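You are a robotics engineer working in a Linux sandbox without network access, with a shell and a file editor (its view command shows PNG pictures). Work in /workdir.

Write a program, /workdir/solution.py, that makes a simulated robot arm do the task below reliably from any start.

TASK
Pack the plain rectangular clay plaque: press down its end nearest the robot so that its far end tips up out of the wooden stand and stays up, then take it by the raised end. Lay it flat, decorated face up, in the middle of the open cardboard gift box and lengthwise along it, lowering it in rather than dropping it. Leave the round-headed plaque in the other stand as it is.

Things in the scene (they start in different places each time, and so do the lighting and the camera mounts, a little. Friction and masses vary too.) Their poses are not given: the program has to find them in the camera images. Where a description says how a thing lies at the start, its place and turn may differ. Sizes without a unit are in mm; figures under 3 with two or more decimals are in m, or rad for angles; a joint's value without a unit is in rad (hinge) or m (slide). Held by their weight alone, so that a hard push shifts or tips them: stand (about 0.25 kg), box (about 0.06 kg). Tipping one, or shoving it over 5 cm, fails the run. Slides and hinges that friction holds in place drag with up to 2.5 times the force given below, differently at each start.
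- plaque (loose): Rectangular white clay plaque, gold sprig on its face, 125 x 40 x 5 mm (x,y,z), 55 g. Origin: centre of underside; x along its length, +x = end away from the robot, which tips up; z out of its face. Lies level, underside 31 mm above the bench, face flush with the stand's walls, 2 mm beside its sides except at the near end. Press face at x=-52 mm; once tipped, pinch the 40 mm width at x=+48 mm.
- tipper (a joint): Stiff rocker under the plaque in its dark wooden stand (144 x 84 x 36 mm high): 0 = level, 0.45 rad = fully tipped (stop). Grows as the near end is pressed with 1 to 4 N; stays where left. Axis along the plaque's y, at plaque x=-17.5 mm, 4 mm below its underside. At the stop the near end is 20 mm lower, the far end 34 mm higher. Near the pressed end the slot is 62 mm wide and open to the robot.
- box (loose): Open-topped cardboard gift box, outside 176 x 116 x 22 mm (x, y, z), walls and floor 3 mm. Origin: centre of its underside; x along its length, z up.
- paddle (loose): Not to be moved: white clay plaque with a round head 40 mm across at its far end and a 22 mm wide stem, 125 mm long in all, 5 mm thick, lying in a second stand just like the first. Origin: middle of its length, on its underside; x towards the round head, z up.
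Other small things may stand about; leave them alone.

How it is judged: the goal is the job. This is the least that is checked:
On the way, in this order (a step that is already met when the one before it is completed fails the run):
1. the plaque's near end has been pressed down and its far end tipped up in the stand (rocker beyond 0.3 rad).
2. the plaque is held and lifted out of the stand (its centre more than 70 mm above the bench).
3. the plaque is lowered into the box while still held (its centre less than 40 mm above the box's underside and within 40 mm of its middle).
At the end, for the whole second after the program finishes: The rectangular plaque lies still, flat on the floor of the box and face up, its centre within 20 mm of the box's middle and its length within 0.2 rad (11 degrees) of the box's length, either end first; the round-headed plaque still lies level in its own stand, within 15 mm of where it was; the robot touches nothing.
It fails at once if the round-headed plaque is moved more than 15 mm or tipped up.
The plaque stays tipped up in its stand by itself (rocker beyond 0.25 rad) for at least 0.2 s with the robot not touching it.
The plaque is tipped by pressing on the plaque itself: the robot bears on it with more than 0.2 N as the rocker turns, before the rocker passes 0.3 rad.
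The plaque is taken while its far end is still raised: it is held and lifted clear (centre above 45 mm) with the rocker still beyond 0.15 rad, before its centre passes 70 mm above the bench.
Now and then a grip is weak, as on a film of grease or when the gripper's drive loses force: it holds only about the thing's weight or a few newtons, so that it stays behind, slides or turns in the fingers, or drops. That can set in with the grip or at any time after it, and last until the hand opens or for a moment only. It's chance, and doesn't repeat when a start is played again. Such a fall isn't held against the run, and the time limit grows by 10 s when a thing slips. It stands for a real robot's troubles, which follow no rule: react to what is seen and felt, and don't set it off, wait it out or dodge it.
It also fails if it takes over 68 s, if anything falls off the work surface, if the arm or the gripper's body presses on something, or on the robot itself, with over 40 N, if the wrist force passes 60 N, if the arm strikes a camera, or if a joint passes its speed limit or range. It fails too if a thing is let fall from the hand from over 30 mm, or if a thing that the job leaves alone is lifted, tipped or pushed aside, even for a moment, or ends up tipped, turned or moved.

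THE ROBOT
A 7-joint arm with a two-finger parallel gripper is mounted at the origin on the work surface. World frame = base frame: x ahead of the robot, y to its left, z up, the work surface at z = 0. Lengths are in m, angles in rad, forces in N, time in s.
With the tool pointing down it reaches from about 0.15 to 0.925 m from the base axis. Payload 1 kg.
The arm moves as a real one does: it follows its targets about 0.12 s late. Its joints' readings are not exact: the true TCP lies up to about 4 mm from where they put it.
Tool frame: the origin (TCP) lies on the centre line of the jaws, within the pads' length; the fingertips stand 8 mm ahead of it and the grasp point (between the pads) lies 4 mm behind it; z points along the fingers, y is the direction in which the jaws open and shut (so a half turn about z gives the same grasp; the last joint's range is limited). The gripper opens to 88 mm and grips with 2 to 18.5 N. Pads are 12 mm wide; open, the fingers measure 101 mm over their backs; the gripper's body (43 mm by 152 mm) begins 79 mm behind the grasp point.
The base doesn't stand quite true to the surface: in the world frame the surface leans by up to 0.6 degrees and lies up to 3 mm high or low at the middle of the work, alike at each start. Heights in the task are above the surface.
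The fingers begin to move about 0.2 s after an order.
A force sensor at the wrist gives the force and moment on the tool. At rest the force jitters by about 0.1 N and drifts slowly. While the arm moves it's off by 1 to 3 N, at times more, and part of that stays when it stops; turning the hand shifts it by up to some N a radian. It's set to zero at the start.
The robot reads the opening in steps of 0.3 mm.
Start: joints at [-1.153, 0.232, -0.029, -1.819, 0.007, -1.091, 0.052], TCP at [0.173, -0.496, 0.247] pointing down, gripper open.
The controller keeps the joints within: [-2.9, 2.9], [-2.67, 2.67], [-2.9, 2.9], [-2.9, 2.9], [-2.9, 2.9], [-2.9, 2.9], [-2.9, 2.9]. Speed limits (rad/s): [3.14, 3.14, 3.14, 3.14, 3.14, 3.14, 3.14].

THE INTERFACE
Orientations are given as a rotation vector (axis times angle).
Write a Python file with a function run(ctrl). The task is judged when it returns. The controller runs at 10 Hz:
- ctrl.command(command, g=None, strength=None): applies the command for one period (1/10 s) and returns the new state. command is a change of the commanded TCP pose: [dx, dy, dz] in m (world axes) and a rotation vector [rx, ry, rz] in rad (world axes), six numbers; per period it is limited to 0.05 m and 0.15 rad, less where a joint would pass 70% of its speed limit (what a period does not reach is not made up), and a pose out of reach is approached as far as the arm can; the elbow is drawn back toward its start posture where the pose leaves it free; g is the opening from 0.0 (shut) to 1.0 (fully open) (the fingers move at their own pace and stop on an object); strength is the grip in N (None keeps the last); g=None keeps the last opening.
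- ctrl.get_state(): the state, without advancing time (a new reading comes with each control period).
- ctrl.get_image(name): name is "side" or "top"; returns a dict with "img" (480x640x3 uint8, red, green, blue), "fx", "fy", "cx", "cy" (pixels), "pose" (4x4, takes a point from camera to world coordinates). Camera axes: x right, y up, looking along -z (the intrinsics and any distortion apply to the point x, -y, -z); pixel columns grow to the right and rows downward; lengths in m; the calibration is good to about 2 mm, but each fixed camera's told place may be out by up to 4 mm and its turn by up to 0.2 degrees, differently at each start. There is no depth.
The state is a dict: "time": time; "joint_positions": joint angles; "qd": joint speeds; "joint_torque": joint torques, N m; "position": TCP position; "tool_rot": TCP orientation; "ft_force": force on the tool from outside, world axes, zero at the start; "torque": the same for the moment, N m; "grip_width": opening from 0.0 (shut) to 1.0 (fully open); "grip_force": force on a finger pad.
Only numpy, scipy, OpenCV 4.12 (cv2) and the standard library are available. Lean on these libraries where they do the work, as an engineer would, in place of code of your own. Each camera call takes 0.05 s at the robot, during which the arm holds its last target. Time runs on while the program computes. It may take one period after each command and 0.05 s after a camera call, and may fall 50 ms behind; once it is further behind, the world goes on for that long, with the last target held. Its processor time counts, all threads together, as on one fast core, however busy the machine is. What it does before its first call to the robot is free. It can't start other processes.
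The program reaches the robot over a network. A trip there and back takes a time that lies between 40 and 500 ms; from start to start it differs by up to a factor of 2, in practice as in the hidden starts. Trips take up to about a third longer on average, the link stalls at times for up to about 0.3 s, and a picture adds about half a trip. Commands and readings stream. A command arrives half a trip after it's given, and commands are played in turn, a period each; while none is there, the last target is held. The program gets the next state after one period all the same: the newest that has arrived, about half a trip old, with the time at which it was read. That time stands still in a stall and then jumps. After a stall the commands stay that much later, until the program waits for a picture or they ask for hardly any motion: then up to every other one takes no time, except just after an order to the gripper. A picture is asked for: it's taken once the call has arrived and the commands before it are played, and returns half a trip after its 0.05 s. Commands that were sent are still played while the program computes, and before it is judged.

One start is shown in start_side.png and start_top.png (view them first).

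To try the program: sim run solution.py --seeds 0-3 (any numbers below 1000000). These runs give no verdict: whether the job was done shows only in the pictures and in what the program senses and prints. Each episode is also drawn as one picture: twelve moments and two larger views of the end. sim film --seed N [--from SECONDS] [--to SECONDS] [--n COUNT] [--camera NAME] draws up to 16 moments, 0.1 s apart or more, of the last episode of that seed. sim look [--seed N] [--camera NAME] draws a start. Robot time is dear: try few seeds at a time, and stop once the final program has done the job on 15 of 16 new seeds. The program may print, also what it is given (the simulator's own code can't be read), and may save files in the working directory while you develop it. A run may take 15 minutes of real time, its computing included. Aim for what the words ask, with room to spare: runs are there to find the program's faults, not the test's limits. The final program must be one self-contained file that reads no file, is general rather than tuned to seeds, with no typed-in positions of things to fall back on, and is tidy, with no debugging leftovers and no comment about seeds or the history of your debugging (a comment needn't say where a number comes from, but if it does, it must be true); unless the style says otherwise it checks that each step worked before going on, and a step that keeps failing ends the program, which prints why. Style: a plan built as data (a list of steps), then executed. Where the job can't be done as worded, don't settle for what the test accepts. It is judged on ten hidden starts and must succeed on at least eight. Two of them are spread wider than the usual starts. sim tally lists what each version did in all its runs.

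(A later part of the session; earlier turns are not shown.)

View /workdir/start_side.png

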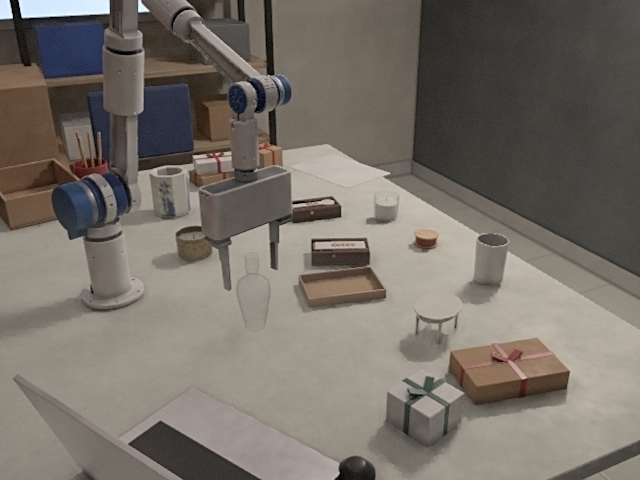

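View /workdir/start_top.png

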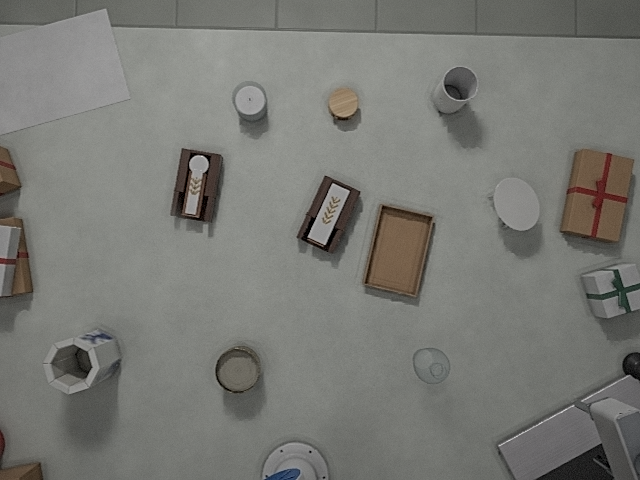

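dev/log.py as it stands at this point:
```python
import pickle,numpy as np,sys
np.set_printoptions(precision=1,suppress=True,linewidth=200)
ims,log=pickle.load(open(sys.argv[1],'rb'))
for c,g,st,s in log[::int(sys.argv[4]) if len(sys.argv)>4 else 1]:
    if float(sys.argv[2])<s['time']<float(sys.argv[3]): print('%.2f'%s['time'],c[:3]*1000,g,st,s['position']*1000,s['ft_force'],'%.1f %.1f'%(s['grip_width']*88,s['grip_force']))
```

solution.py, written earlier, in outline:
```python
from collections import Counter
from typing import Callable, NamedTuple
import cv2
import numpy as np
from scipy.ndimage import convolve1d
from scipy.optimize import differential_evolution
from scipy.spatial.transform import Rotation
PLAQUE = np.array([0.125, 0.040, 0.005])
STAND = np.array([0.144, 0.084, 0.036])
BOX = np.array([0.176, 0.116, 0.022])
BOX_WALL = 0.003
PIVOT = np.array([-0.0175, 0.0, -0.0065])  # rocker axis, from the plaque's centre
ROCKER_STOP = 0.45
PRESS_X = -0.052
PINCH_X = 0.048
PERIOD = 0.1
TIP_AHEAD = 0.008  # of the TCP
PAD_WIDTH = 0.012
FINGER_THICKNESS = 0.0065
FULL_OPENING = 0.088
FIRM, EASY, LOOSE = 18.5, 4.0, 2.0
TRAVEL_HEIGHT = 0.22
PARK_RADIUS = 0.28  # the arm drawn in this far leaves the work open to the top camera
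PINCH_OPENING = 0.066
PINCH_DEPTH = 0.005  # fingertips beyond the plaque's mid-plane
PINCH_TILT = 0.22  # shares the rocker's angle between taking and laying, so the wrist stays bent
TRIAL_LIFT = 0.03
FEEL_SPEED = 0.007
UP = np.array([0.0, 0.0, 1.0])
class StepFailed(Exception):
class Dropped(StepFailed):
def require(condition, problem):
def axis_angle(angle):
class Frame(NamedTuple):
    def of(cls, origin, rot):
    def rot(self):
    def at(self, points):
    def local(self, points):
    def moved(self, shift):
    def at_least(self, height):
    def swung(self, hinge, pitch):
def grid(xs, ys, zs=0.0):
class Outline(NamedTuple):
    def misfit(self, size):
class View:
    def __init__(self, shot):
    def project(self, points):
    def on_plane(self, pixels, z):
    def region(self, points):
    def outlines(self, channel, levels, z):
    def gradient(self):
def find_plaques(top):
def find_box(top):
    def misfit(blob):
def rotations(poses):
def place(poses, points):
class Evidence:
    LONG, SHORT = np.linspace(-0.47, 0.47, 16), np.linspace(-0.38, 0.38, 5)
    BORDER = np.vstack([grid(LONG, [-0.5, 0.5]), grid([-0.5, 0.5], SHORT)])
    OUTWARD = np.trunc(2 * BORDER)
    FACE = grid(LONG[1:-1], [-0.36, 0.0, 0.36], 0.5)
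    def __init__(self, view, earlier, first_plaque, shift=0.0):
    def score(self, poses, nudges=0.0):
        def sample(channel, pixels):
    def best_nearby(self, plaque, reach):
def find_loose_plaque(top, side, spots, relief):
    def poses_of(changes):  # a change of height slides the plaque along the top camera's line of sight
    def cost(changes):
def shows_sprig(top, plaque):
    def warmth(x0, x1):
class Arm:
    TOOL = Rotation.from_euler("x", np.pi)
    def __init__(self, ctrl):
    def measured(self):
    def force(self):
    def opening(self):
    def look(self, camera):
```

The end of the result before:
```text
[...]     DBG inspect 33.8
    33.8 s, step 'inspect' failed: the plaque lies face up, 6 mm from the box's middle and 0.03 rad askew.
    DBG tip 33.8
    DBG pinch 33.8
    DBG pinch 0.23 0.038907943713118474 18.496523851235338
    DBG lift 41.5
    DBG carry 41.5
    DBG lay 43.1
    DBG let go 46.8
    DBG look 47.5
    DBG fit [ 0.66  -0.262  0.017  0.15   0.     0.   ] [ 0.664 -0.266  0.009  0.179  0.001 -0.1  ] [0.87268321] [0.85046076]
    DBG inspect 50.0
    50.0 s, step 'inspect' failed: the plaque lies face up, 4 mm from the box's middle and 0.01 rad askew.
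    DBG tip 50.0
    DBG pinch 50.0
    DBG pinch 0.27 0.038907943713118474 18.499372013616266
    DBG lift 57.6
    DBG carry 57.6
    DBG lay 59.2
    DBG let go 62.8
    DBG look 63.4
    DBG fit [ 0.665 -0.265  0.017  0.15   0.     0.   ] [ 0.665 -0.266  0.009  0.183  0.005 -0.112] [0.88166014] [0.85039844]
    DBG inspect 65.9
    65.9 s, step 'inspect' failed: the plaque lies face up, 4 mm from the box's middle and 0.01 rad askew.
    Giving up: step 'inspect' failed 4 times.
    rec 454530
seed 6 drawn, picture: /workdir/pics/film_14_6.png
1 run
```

```bash
cd /workdir; cat > dev/fits.py <<'E'
import sys;sys.path.insert(0,'.')
import solution
from solution import *
import pickle,time
T=[]
def draw(d,v,pl,sh,txt):
    u=v.project(pl.origin);o=np.round(u-[52,52]).astype(int)
    im=cv2.resize(cv2.getRectSubPix(np.ascontiguousarray(d['img']),(105,105),tuple(map(float,o+52))),None,fx=3,fy=3,interpolation=cv2.INTER_CUBIC)
    for c in v.project(pl.at(grid(*np.outer(PLAQUE,[-.5,.5]))))+sh: cv2.circle(im,tuple(np.round((c-o+.5)*3-.5).astype(int)),1,(255,0,0),-1)
    cv2.putText(im,txt,(3,15),0,.5,(255,255,0));T.append(im)
class Fake:
    def __init__(s,ims): s.ims=ims
    def travel(s,h): pass
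    def look(s,n): return View(s.cur[n])
for f in sys.argv[1:]:
    ims,log=pickle.load(open(f,'rb'))
    j=Job.__new__(Job);j.arm=Fake(ims);j.arm.target=Frame(np.array([.5,0,.1]),0)
    j.first_top=View(ims[0][1]);j.stands=find_plaques(j.first_top);j.box=find_box(j.first_top)
    j.side_views=[View(ims[1][1]),View(ims[2][1])];st=j.stands[0]
    j.side_shift=Evidence(j.side_views[1],j.side_views[:1],st).best_nearby(st,6)[1]
    for k in range(2,len(ims)-1):
        if ims[k][0]!='top': continue
        j.arm.cur={'top':ims[k][1],'side':ims[k+1][1]};t=time.process_time()
        try: j.look()
        except StepFailed as e: print(e);continue
        pl=j.seen[0];print(f,k,round(time.process_time()-t,2),j.seen[1])
        draw(ims[k][1],View(ims[k][1]),pl,0,f[8:]+' %d'%k);draw(ims[k+1][1],View(ims[k+1][1]),pl,j.side_shift,'z%.0f p%.2f r%.2f'%(pl.origin[2]*1000,pl.pitch,pl.roll))
while len(T)%6:T.append(T[0]*0)
cv2.imwrite('m.png',np.vstack([np.hstack(T[i:i+6]) for i in range(0,len(T),6)])[:,:,::-1])
E
ls dev/rec; python3 dev/fits.py dev/rec/[ghi]_*.pkl;  python3 dev/log.py dev/rec/g_414890.pkl 36 40.2 2
```

View /workdir/m.png

View /workdir/pics/film_13_8.png

```text
a_417540.pkl
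a_418173.pkl
a_427206.pkl
a_440465.pkl
b_426482.pkl
c_427206.pkl
d_426482.pkl
e_414890.pkl
exp_432643.pkl
f_454530.pkl
g_414890.pkl
h_454530.pkl
DBG fit [0.484 0.331 0.017 0.15  0.    0.   ] [ 0.481  0.328  0.022  0.05   0.232 -0.167] [0.71732212] [0.7263592]
dev/rec/g_414890.pkl 7 0.51 False
DBG fit [ 0.474  0.265  0.017 -1.05   0.     0.   ] [ 0.474  0.265  0.025 -1.029 -0.232  0.141] [0.71919729] [0.6633013]
dev/rec/g_414890.pkl 9 0.48 True
DBG fit [ 0.458  0.253  0.017 -1.15   0.     0.   ] [ 0.458  0.251  0.022 -1.115 -0.191  0.09 ] [0.69820827] [0.70384475]
dev/rec/g_414890.pkl 11 0.5 True
DBG fit [ 0.443  0.242  0.017 -0.75   0.     0.   ] [ 0.44   0.24   0.02  -0.774 -0.109  0.217] [0.58810275] [0.64042119]
dev/rec/g_414890.pkl 13 0.48 True
DBG fit [0.584 0.087 0.017 0.15  0.    0.   ] [ 0.582  0.084  0.049  0.179 -0.183 -0.04 ] [0.78435353] [0.73255383]
dev/rec/h_454530.pkl 5 0.49 True
DBG fit [ 0.669 -0.264  0.017  0.15   0.     0.   ] [ 0.669 -0.265  0.009  0.149 -0.002 -0.089] [0.88258452] [0.84678785]
dev/rec/h_454530.pkl 7 0.46 True
DBG fit [ 0.66  -0.262  0.017  0.15   0.     0.   ] [ 0.664 -0.266  0.009  0.179  0.001 -0.1  ] [0.87268321] [0.85046076]
dev/rec/h_454530.pkl 9 0.44 True
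DBG fit [ 0.665 -0.265  0.017  0.15   0.     0.   ] [ 0.665 -0.266  0.009  0.183  0.005 -0.112] [0.88166014] [0.85039844]
dev/rec/h_454530.pkl 11 0.42 True
36.15 [0. 0. 0.] None None [479.  262.5  41.7] [-0.1 -0.2  0.1] 65.8 0.0
36.35 [0. 0. 0.] None None [478.6 262.4  41.2] [-0.2  0.1  0. ] 65.8 0.0
36.55 [0. 0. 0.] None None [478.7 262.4  41.6] [0. 0. 0.] 65.8 0.0
36.75 [ 0.   0.  -0.7] None None [478.7 262.4  41.7] [-0.1  0.  -0. ] 65.8 0.0
36.95 [ 0.   0.  -0.7] None None [478.8 262.4  41.2] [-0.1  0.2 -0.1] 65.8 0.0
37.15 [ 0.   0.  -0.7] None None [478.9 262.5  40.4] [ 0.1 -0.1 -0. ] 65.8 0.0
37.35 [ 0.   0.  -0.7] None None [478.9 262.5  38.9] [0.2 0.1 0.1] 65.8 0.0
37.55 [ 0.   0.  -0.7] None None [478.7 262.4  37. ] [-0.1 -0.  -0.1] 65.8 0.0
37.75 [ 0.   0.  -0.7] None None [478.7 262.4  35.4] [0.3 0.1 0.1] 65.8 0.0
37.94 [ 0.   0.  -0.7] None None [478.7 262.4  34. ] [-0.1 -0.1  0. ] 65.8 0.0
38.15 [ 0.   0.  -0.7] None None [478.7 262.4  32.6] [0.1 0.3 0.1] 65.8 0.0
38.35 [ 0.   0.  -0.7] None None [478.7 262.4  31.2] [0.1 0.  0.3] 65.8 0.0
38.55 [ 0.   0.  -0.7] None None [478.7 262.4  29.8] [ 0.1 -0.1 -0.1] 65.8 0.0
38.75 [0. 0. 0.] None None [478.7 262.4  28.4] [ 0.3 -0.1  0.1] 65.8 0.0
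38.95 [0. 0. 0.] None None [478.7 262.4  27.7] [-0.   0.2 -0. ] 65.8 0.0
39.15 [0. 0. 0.] None None [478.6 262.3  27.5] [0.1 0.1 0.2] 65.8 0.0
39.35 [0. 0. 0.] None None [478.5 262.3  27.2] [-0.1  0.   0. ] 65.8 0.0
39.55 [0. 0. 0.] None None [478.7 262.3  27.1] [ 0.3  0.1 -0. ] 50.2 0.1
39.75 [0. 0. 0.] None None [481.8 261.7  30.2] [ 0.6 -2.  10.7] 25.9 16.7
39.95 [0. 0. 0.] 0.6818181818181819 18.5 [481.9 261.7  30.3] [-0.  -2.3 10.9] 25.9 17.0
40.15 [0. 0. 0.] None None [482.1 261.8  30.2] [ 0.7 -0.5  4.3] 27.3 2.3
```

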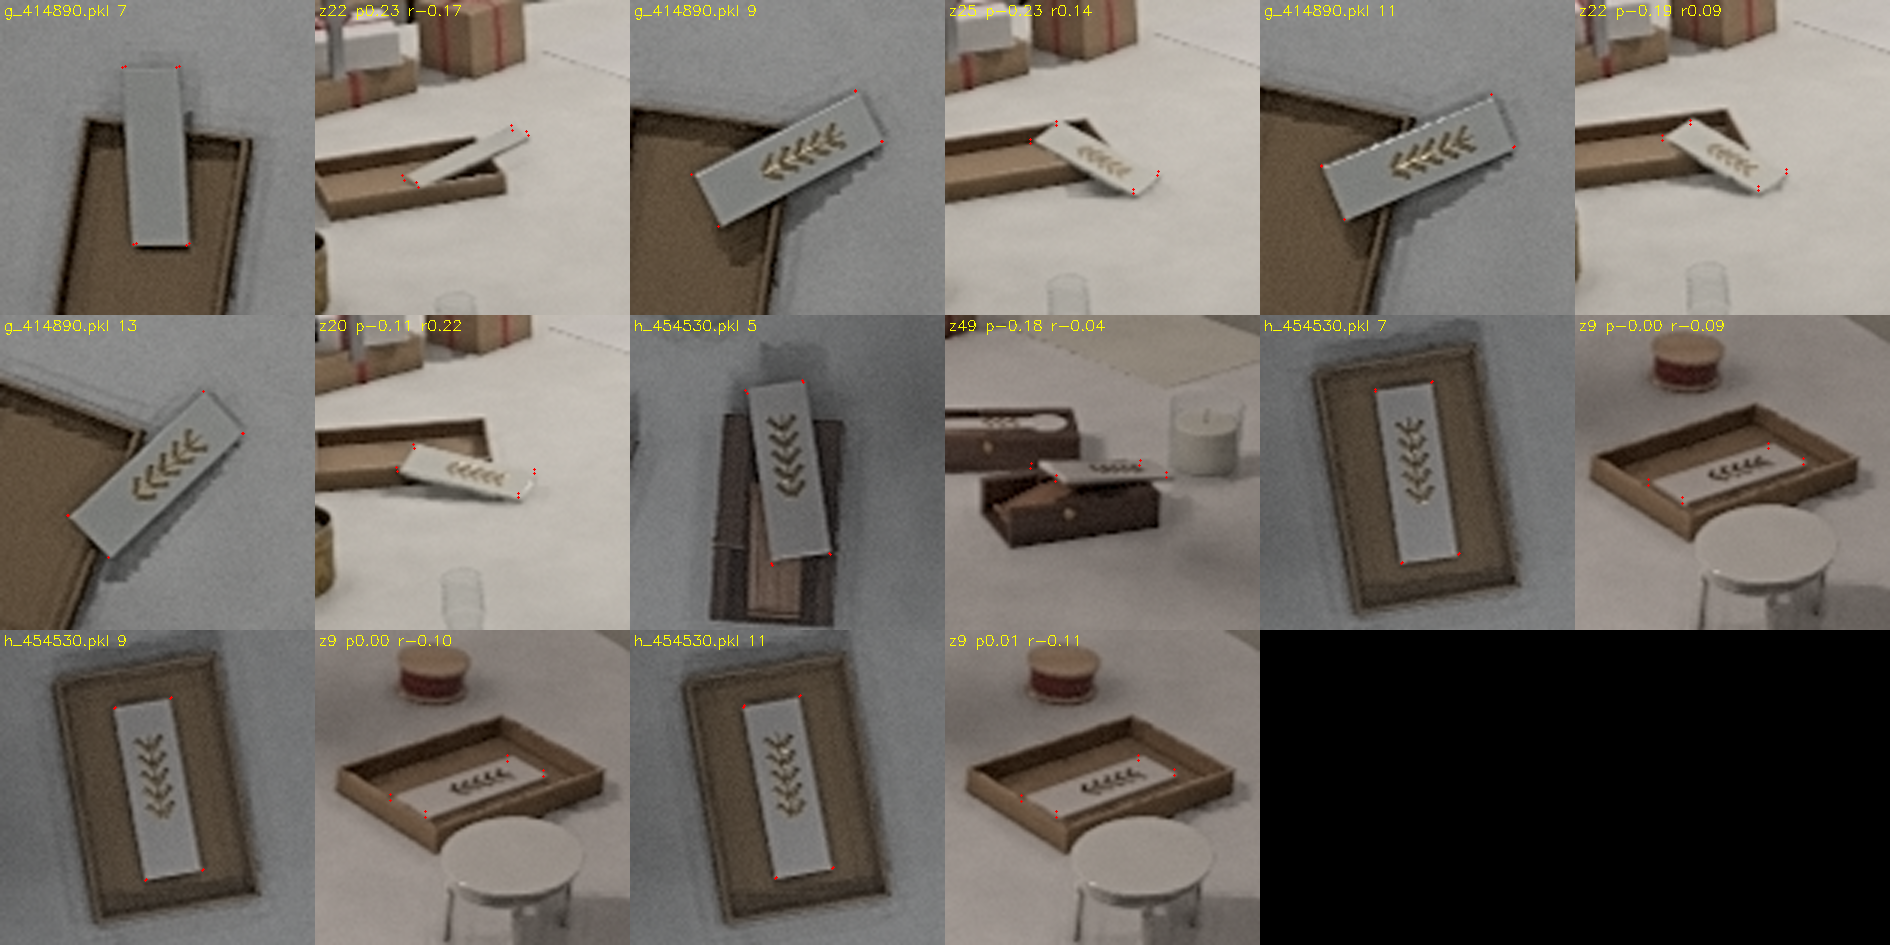

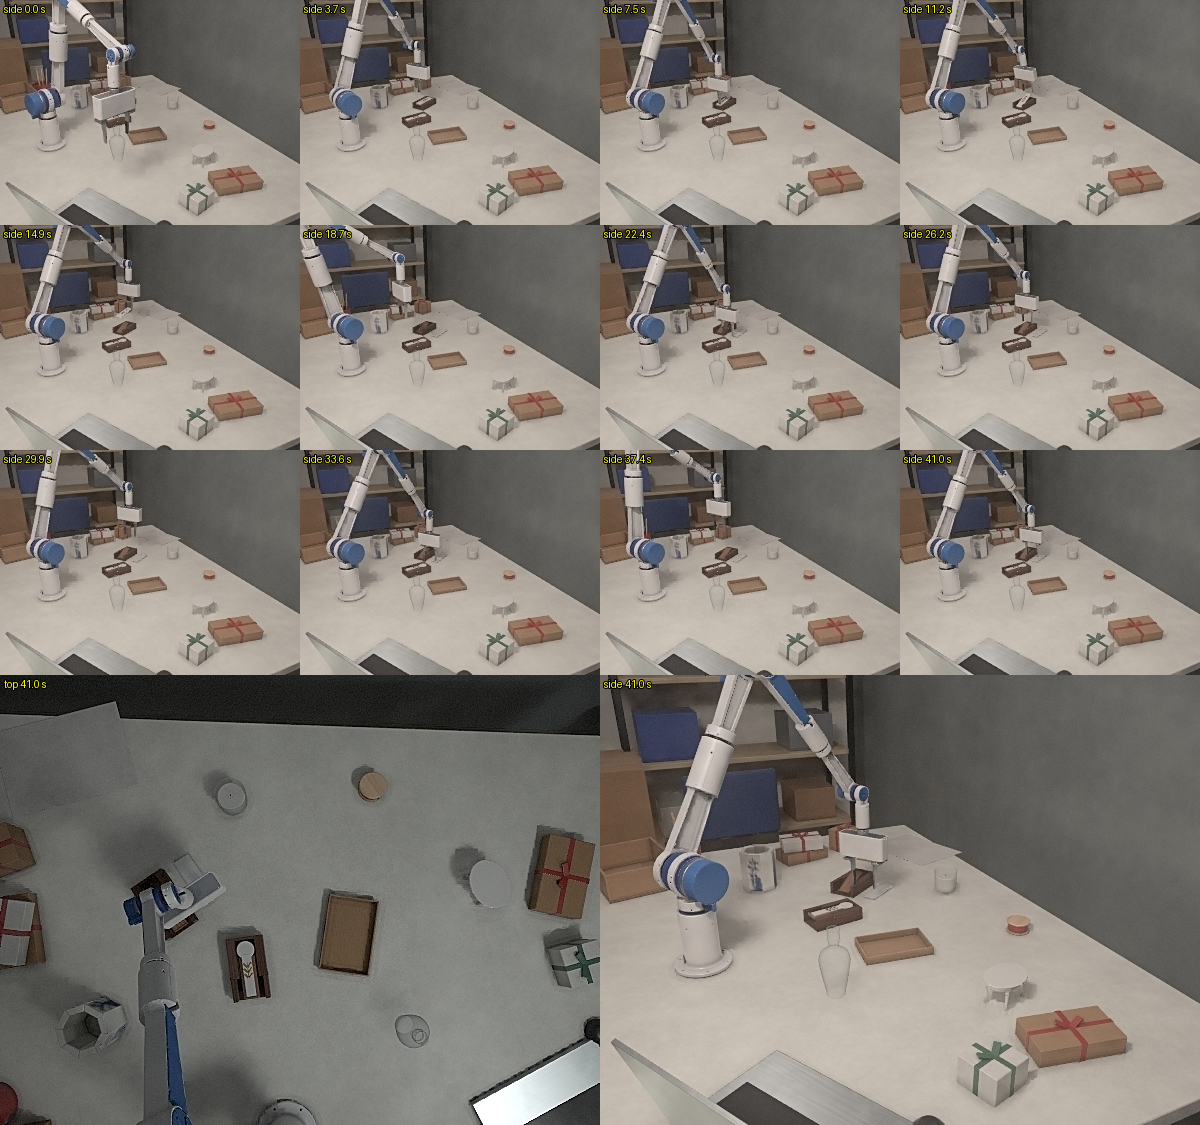

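```bash
cd /workdir; cat > dev/t4.py <<'E'
import sys;sys.path.insert(0,'.')
from solution import *
import pickle,glob
T=[]
for f in ['g_414890','h_454530','b_426482','c_427206','a_418173','a_440465']:
    ims,log=pickle.load(open(f'dev/rec/{f}.pkl','rb'))
    top=View(ims[0][1]);S=[(View(d),s,d) for n,d,s in ims if n=='side']
    st=find_plaques(top)[0]
    k=1 if f[0] in 'gh' else 0
    sc,sh=Evidence(S[k][0],[S[0][0]],st).best_nearby(st,6)
    v,s,d=S[1]
    tool=Rotation.from_rotvec(s['tool_rot']);hand=Frame.of(s['position']+tool.apply(UP*TIP_AHEAD),tool*Arm.TOOL)
    o=np.round(v.project(hand.origin)-[25,20]).astype(int)
    im=cv2.resize(cv2.getRectSubPix(np.ascontiguousarray(d['img']),(51,51),tuple(map(float,o+25))),None,fx=10,fy=10,interpolation=cv2.INTER_CUBIC)
    for c in v.project(hand.at(grid([-.006,.006],[-.0065,.0065],[0,.02])))+sh: cv2.circle(im,tuple(np.round((c-o+.5)*10-.5).astype(int)),2,(255,0,0),-1)
    for c in v.project((st if k else st.swung(PIVOT,.45)).at(grid(*np.outer(PLAQUE,[-.5,.5]))))+sh: cv2.circle(im,tuple(np.round((c-o+.5)*10-.5).astype(int)),2,(0,255,0),-1)
    cv2.putText(im,f,(3,15),0,.5,(255,255,0));T.append(im)
cv2.imwrite('m.png',np.vstack([np.hstack(T[i:i+3]) for i in range(0,len(T),3)])[:,:,::-1])
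E
python3 dev/t4.py; sed -n '/^class Job/,$p' solution.py
```

View /workdir/m.png

```text
class Job:
    """The steps, and what they have learnt about the scene."""

    def __init__(self, ctrl):
        self.arm = Arm(ctrl)
        self.first_top = None
        self.side_views = []  # from before the plaque was moved
        self.side_shift = 0.0
        self.box = None
        self.stands = []  # centre frames of the plaques at the start, the rectangular one first
        self.bias = np.zeros(3)  # the arm's coordinates of a point less the top camera's
        self.plaque = None  # its centre frame when last at rest, in the arm's coordinates
        self.pinch_x = PINCH_X
        self.skew = 0.0  # pitch of the held plaque less that of the hand
        self.seen = None  # its frame in the top camera's coordinates at the last look, and whether face up
        self.needs_tipping = True
        self.laid = False  # whether the hand set the plaque down where it now is

    # -- helpers

    def lost_plaque(self):
        return abs(self.arm.opening - PLAQUE[1]) > 0.006

    def grip_failing(self):
        return self.lost_plaque() or self.arm.state["grip_force"] < FIRM / 2

    def require_held(self):
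        if self.lost_plaque():
            raise Dropped("the plaque slipped out of the fingers")

    @property
    def overhang(self):
        """How far the plaque would hang below the pinch if it turned in the fingers."""
        return PLAQUE[0] / 2 + abs(self.pinch_x)

    def side_evidence(self):
        return Evidence(self.arm.look("side"), self.side_views, self.stands[0], self.side_shift)

    def held_pitch(self, lowest, highest):
        """The held plaque's pitch as the side camera sees it; the expected one unless clearly otherwise."""
        hand, hinge = self.arm.target, np.array([self.pinch_x, 0, 0])
        plaque = Frame(np.zeros(3), hand.yaw, hand.pitch + self.skew)
        plaque = plaque.moved(hand.at(UP * PINCH_DEPTH) - self.bias - plaque.at(hinge))
        pitches = np.append(plaque.pitch, np.arange(lowest, highest, 0.07))
        seen = self.side_evidence()
        scores = np.array([seen.best_nearby(plaque.swung(hinge, pitch), reach=2)[0] for pitch in pitches])
        print("DBG pitch", round(pitches[0], 2), round(scores[0], 2), round(pitches[scores.argmax()], 2), round(scores.max(), 2))
        return pitches[scores.argmax()] if scores.max() > 1.15 * scores[0] + 0.03 else pitches[0]

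    def relief(self, points):
        """Height of the bench, box or stand under points, in the top camera's coordinates."""
        x, y, _ = np.abs(self.box.local(points)).T
        beyond = np.maximum(x - BOX[0] / 2, y - BOX[1] / 2)
        height = np.select([beyond < -BOX_WALL, beyond < 0], [BOX_WALL, BOX[2]], 0.0)
        for stand in self.stands:
            x, y, _ = stand.local(points).T
            inside = (np.abs(x) < STAND[0] / 2) & (np.abs(y) < STAND[1] / 2)
            height[inside] = STAND[2]
            if stand is self.stands[0]:
                height[inside & (np.abs(y) < PLAQUE[1] / 2 + 0.004) & (x < PLAQUE[0] / 2 + 0.002)] = 0.01
        return height

    @staticmethod
    def tipped(plaque):
        return plaque.swung(PIVOT, ROCKER_STOP)

    def finger_room(self, plaque, x):
        """Free space, up to 12 mm, beside the plaque for fingers pinching it at x."""
        for gap in np.arange(0.0, 0.0121, 0.002):
            ys = np.linspace(PLAQUE[1] / 2 + 0.002, PLAQUE[1] / 2 + gap + FINGER_THICKNESS, 10)
            points = plaque.at(grid(x + np.linspace(-0.01, 0.01, 11), np.append(ys, -ys)))
            if np.any(self.relief(points) > points[:, 2] + 0.002):
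                break
        return gap

    # -- steps

    def survey(self):
        self.first_top = self.arm.look("top")
        self.side_views = [self.arm.look("side")]
        self.stands = find_plaques(self.first_top)
        self.box = find_box(self.first_top)
        require(self.stands, "no rectangular plaque is to be seen")
        require(self.box is not None, "no open box is to be seen")

    def tip(self):
        """Press the near end to the rocker's stop. What is felt also ties the arm to the camera."""
        arm, level = self.arm, self.stands[0]
        arm.grip(0.0, wait=False)
        arm.travel(Frame(level.at([PRESS_X, 0, PLAQUE[2] / 2 + 0.011]), level.yaw))
        arm.settle()
        if len(self.side_views) == 1:
            seen = self.side_evidence()
            _, self.side_shift = seen.best_nearby(level, reach=6)
            print("DBG shift", _, self.side_shift)
            self.side_views.append(seen.view)
        heights, forces = [], []
        for felt in arm.creep(0.042):
            if felt < 0.5:
                heights, forces = [], []
                continue
            heights.append(arm.measured.origin[2])
            forces.append(felt)
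            if felt > 15 or (heights[0] - heights[-1] > 0.006 and felt > np.median(forces) + 3):
                break
        arm.move(arm.target.at_least(STAND[2] + 0.05))
        require(forces and forces[-1] > min(np.median(forces) + 3, 15), "the rocker's stop was not felt")

        tipped, seen = self.tipped(level), self.side_evidence()
        print("DBG tipped", seen.best_nearby(tipped, 2), seen.best_nearby(level, 2))
        require(seen.best_nearby(tipped, reach=2)[0] > seen.best_nearby(level, reach=2)[0], "the plaque is not up")

        # The finger's far edge ends on the sloping face, so the stroke tells where along it that was.
        face = tipped.at(UP * PLAQUE[2] / 2)
        slope = np.tan(ROCKER_STOP)
        stop_height = face[2] + (PRESS_X + PAD_WIDTH / 2 - level.local(face)[0]) * slope
        stroke = heights[0] - heights[-1]
        ahead = np.clip((stroke - (STAND[2] - stop_height)) / slope, -0.005, 0.005) if stroke > 0.009 else 0.0
        self.bias = level.rot.apply([ahead, 0, heights[-1] - stop_height + ahead * slope])
        self.plaque = tipped.moved(self.bias)
        print("DBG tip", np.round([stroke, ahead, self.bias[2]], 4), np.round([np.median(forces), forces[-1]], 1))
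        self.needs_tipping = False

    def pinch(self):
        arm, plaque = self.arm, self.plaque
        face_down = abs(plaque.pitch) > np.pi / 2
        upper = Frame(plaque.at([self.pinch_x, 0, 0]), plaque.yaw, axis_angle(plaque.pitch), plaque.roll)
        hand = Frame(upper.at(-UP * PINCH_DEPTH), plaque.yaw, np.clip(upper.pitch, -PINCH_TILT, PINCH_TILT))
        arm.grip(PINCH_OPENING, wait=not self.lost_plaque())
        if hand.origin[2] > STAND[2] + 0.012:
            arm.travel(hand.moved(UP * 0.025))
            arm.move(hand)
        else:
            arm.travel(hand.moved(UP * 0.014))
            arm.settle()
            arm.touch_down(0.018 if hand.origin[2] < 0.01 else 0.014)
        arm.settle()
        before = arm.wait(2)
        arm.grip(0.0, LOOSE if face_down else FIRM)
        self.skew = plaque.pitch - hand.pitch
        self.laid = False
        if self.lost_plaque():
            raise Dropped(f"the fingers closed to {arm.opening * 1000:.0f} mm")

        # Give way sideways if the pinch has pushed the plaque against a wall.
        across = hand.rot.apply([0, 1, 0])
        push = (arm.wait(2) - before) @ across
        print("DBG pinch", round(push, 2), arm.opening, arm.state["grip_force"])
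        if abs(push) > 0.8:
            arm.tick(arm.target.moved(across * np.sign(push) * 0.002))
        require(face_down or not self.grip_failing(), "the grip has no force")

    def lift(self):
        """Lift a little and see that all of the plaque comes along; if not, set it back."""
        arm, start = self.arm, self.arm.target
        if self.pinch_x < 0.03 or abs(self.plaque.pitch) > np.pi / 2:
            return
        sound = arm.move(start.moved(UP * TRIAL_LIFT), until=self.grip_failing)
        if sound:
            arm.wait(1)
            sag = self.held_pitch(self.plaque.pitch - 0.1, self.plaque.pitch + 0.6) - self.plaque.pitch
            sound = sag < 0.17 and not self.grip_failing()
        self.require_held()
        if not sound:
            arm.move(start, speed=0.04, until=self.lost_plaque)
            arm.wait(2)
            raise StepFailed("the grip was too weak to lift the plaque")

    def carry(self):
        """Take the plaque over the box, high enough to clear the stands even if it swings down."""
        arm = self.arm
        height = self.overhang + STAND[2] + 0.01
        face_down = abs(self.plaque.pitch) > np.pi / 2
        tilt = arm.target.pitch if face_down else np.clip(-self.skew, -0.3, 0.3)
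        path = [Frame(np.append(arm.target.origin[:2], height), arm.target.yaw, tilt),
                Frame(self.box.at([self.pinch_x / 4, 0, height]) + self.bias, self.box.yaw, tilt)]
        arm.move(path[0], speed=0.25, until=self.lost_plaque)
        self.require_held()
        if face_down:
            arm.grip(0.0, FIRM)
            self.skew = np.pi / 2 - tilt
        arm.move(path[1], speed=0.3, until=self.lost_plaque)
        self.require_held()

    def lay(self):
        """Lower the plaque until the box's floor is felt."""
        arm, floor = self.arm, self.box.moved(self.bias + UP * BOX_WALL)
        self.require_held()
        if arm.target.origin[2] < self.overhang + BOX[2]:
            arm.move(arm.target.at_least(self.overhang + BOX[2]))
        arm.wait(1)
        tilt, pitch = arm.target.pitch, 0.0
        if self.pinch_x > 0.03:
            pitch = self.held_pitch(-0.1, 2.4)
        if pitch > 1.3:
            self.skew = pitch - tilt
            arm.move(arm.target._replace(pitch=-0.75))
            arm.settle()
            pitch = self.held_pitch(0.3, 2.0)
        self.require_held()
        if pitch > 0.25:
            self.roll_down(floor, min(pitch, 1.4))
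            tilt = arm.target.pitch
        rest = arm.force[2]
        arrived = arm.move(Frame(floor.at([self.pinch_x, 0, 0.009]), floor.yaw, tilt), speed=0.14,
                           until=lambda: self.lost_plaque() or arm.force[2] - rest > 6)
        self.require_held()
        require(arrived, "the plaque met something on its way down")
        arm.settle()
        require(arm.touch_down(0.02), "the box's floor was not felt")
        self.require_held()
        self.laid = True

    def roll_down(self, floor, pitch):
        """Stand the free end of a plaque that has swung down on the floor, and turn it flat about that end."""
        arm, first_tilt = self.arm, self.arm.target.pitch

        def hand(angle):
            left = angle / pitch
            end_x = self.pinch_x - self.overhang + 0.02 * np.sin(angle) ** 2
            pinch = [end_x + self.overhang * np.cos(angle), 0, self.overhang * np.sin(angle)]
            frame = Frame(floor.at(pinch), floor.yaw, left * first_tilt - (1 - left) * PINCH_TILT)
            return frame.moved(-frame.rot.apply(UP * PINCH_DEPTH))

        arm.move(hand(pitch).moved(UP * 0.03))
        arm.move(hand(pitch).moved(UP * 0.01))
        arm.settle()
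        rest = arm.wait(2)[2]
        path = [hand(pitch).moved(UP * z) for z in np.arange(0.009, 0.0, -0.001)]
        path += [hand(angle) for angle in np.arange(pitch, 0.14, -0.03)]
        for frame in path:
            arm.tick(frame)
            if arm.force[2] - rest > 6:  # only a sound grip resists like this, so it can be eased
                arm.grip(0.0, EASY, wait=False)
                arm.wait(2)
            self.require_held()

    def let_go(self):
        self.arm.grip(PINCH_OPENING - 0.006)
        require(self.arm.opening > PLAQUE[1] + 0.006, "the hand did not open")

    def look(self):
        """Draw the arm in and find the plaque near the way from stand to box."""
        arm, start = self.arm, self.stands[0]
        bearing = np.arctan2(arm.target.origin[1], arm.target.origin[0]) / 2
        arm.travel(Frame(Frame(UP * TRAVEL_HEIGHT, bearing).at([PARK_RADIUS, 0, 0]), bearing))
        top = arm.look("top")
        self.box = find_box(top) or self.box
        way = self.box.origin - start.origin
        length = np.linalg.norm(way[:2])
        corridor = Frame(start.origin * [1, 1, 0.5], np.arctan2(way[1], way[0]))
        spots = corridor.at(grid(np.arange(-0.2, length + 0.2, 0.004), np.arange(-0.2, 0.2, 0.004)))
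        spots = spots[np.linalg.norm(spots[:, :2], axis=1) > PARK_RADIUS + 0.04]
        plaque, score = find_loose_plaque(Evidence(top, [self.first_top], start), self.side_evidence(), spots, self.relief)
        require(score > 0.25, "the plaque is nowhere to be seen")
        self.seen = plaque, shows_sprig(top, plaque)

    def inspect(self):
        """See that the plaque is packed; if not, choose how to take it again."""
        plaque, face_up = self.seen
        off_centre = np.linalg.norm(self.box.local(plaque.origin)[:2])
        askew = abs(axis_angle(plaque.yaw - self.box.yaw))
        flat = plaque.origin[2] < BOX_WALL + PLAQUE[2]
        report = (f"the plaque lies face {'up' if face_up else 'down'}, {off_centre * 1000:.0f} mm "
                  f"from the box's middle and {askew:.2f} rad askew")
        if self.laid and face_up and flat and off_centre < 0.014 and askew < 0.13:
            print(f"Packed: {report}.")
            return
        x, y, _ = self.stands[0].local(plaque.origin)
        in_stand = face_up and abs(x) < 0.02 and abs(y) < 0.01 and abs(plaque.yaw - self.stands[0].yaw) < 0.15
        self.needs_tipping = in_stand and plaque.pitch < 0.3
        self.choose_pinch(self.tipped(self.stands[0]) if self.needs_tipping else plaque, face_up, in_stand)
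        raise StepFailed(report)

    def choose_pinch(self, plaque, face_up, in_stand):
        """By the raised end in the stand, by an end to turn it over, else near its middle."""
        places = [PINCH_X] if in_stand or not face_up else [0.0, 0.015, -0.015, 0.032, PINCH_X, -0.032, -PINCH_X]
        if not face_up:
            plaque = plaque._replace(pitch=plaque.pitch + np.pi, roll=-plaque.roll)
        self.pinch_x = max(places, key=lambda x: self.finger_room(plaque, x))
        self.plaque = plaque.moved(self.bias)


class Step(NamedTuple):
    name: str
    action: Callable[[Job], None]
    on_failure: str  # the step to resume from
    on_drop: str = "let go"  # the same, if the failure leaves the hand empty
    needed: Callable[[Job], bool] = lambda job: True
    tries: int = 3


PLAN = [
    Step("survey", Job.survey, on_failure="survey"),
    Step("tip", Job.tip, on_failure="tip", needed=lambda job: job.needs_tipping),
    Step("pinch", Job.pinch, on_failure="pinch"),
    Step("lift", Job.lift, on_failure="let go"),
    Step("carry", Job.carry, on_failure="carry"),
    Step("lay", Job.lay, on_failure="lay"),
    Step("let go", Job.let_go, on_failure="let go"),
    Step("look", Job.look, on_failure="look"),
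    Step("inspect", Job.inspect, on_failure="tip", tries=4),
]


def run(ctrl):
    job = Job(ctrl)
    names = [step.name for step in PLAN]
    failures = Counter()
    index = 0
    while index < len(PLAN):
        step = PLAN[index]
        try:
            print("DBG", step.name, round(job.arm.state["time"], 1))
            if step.needed(job):
                step.action(job)
            index += 1
        except StepFailed as problem:
            failures[step.name] += 1
            print(f"{job.arm.state['time']:.1f} s, step '{step.name}' failed: {problem}.")
            if failures[step.name] >= step.tries:
                print(f"Giving up: step '{step.name}' failed {step.tries} times.")
                return
            index = names.index(step.on_drop if isinstance(problem, Dropped) else step.on_failure)
```

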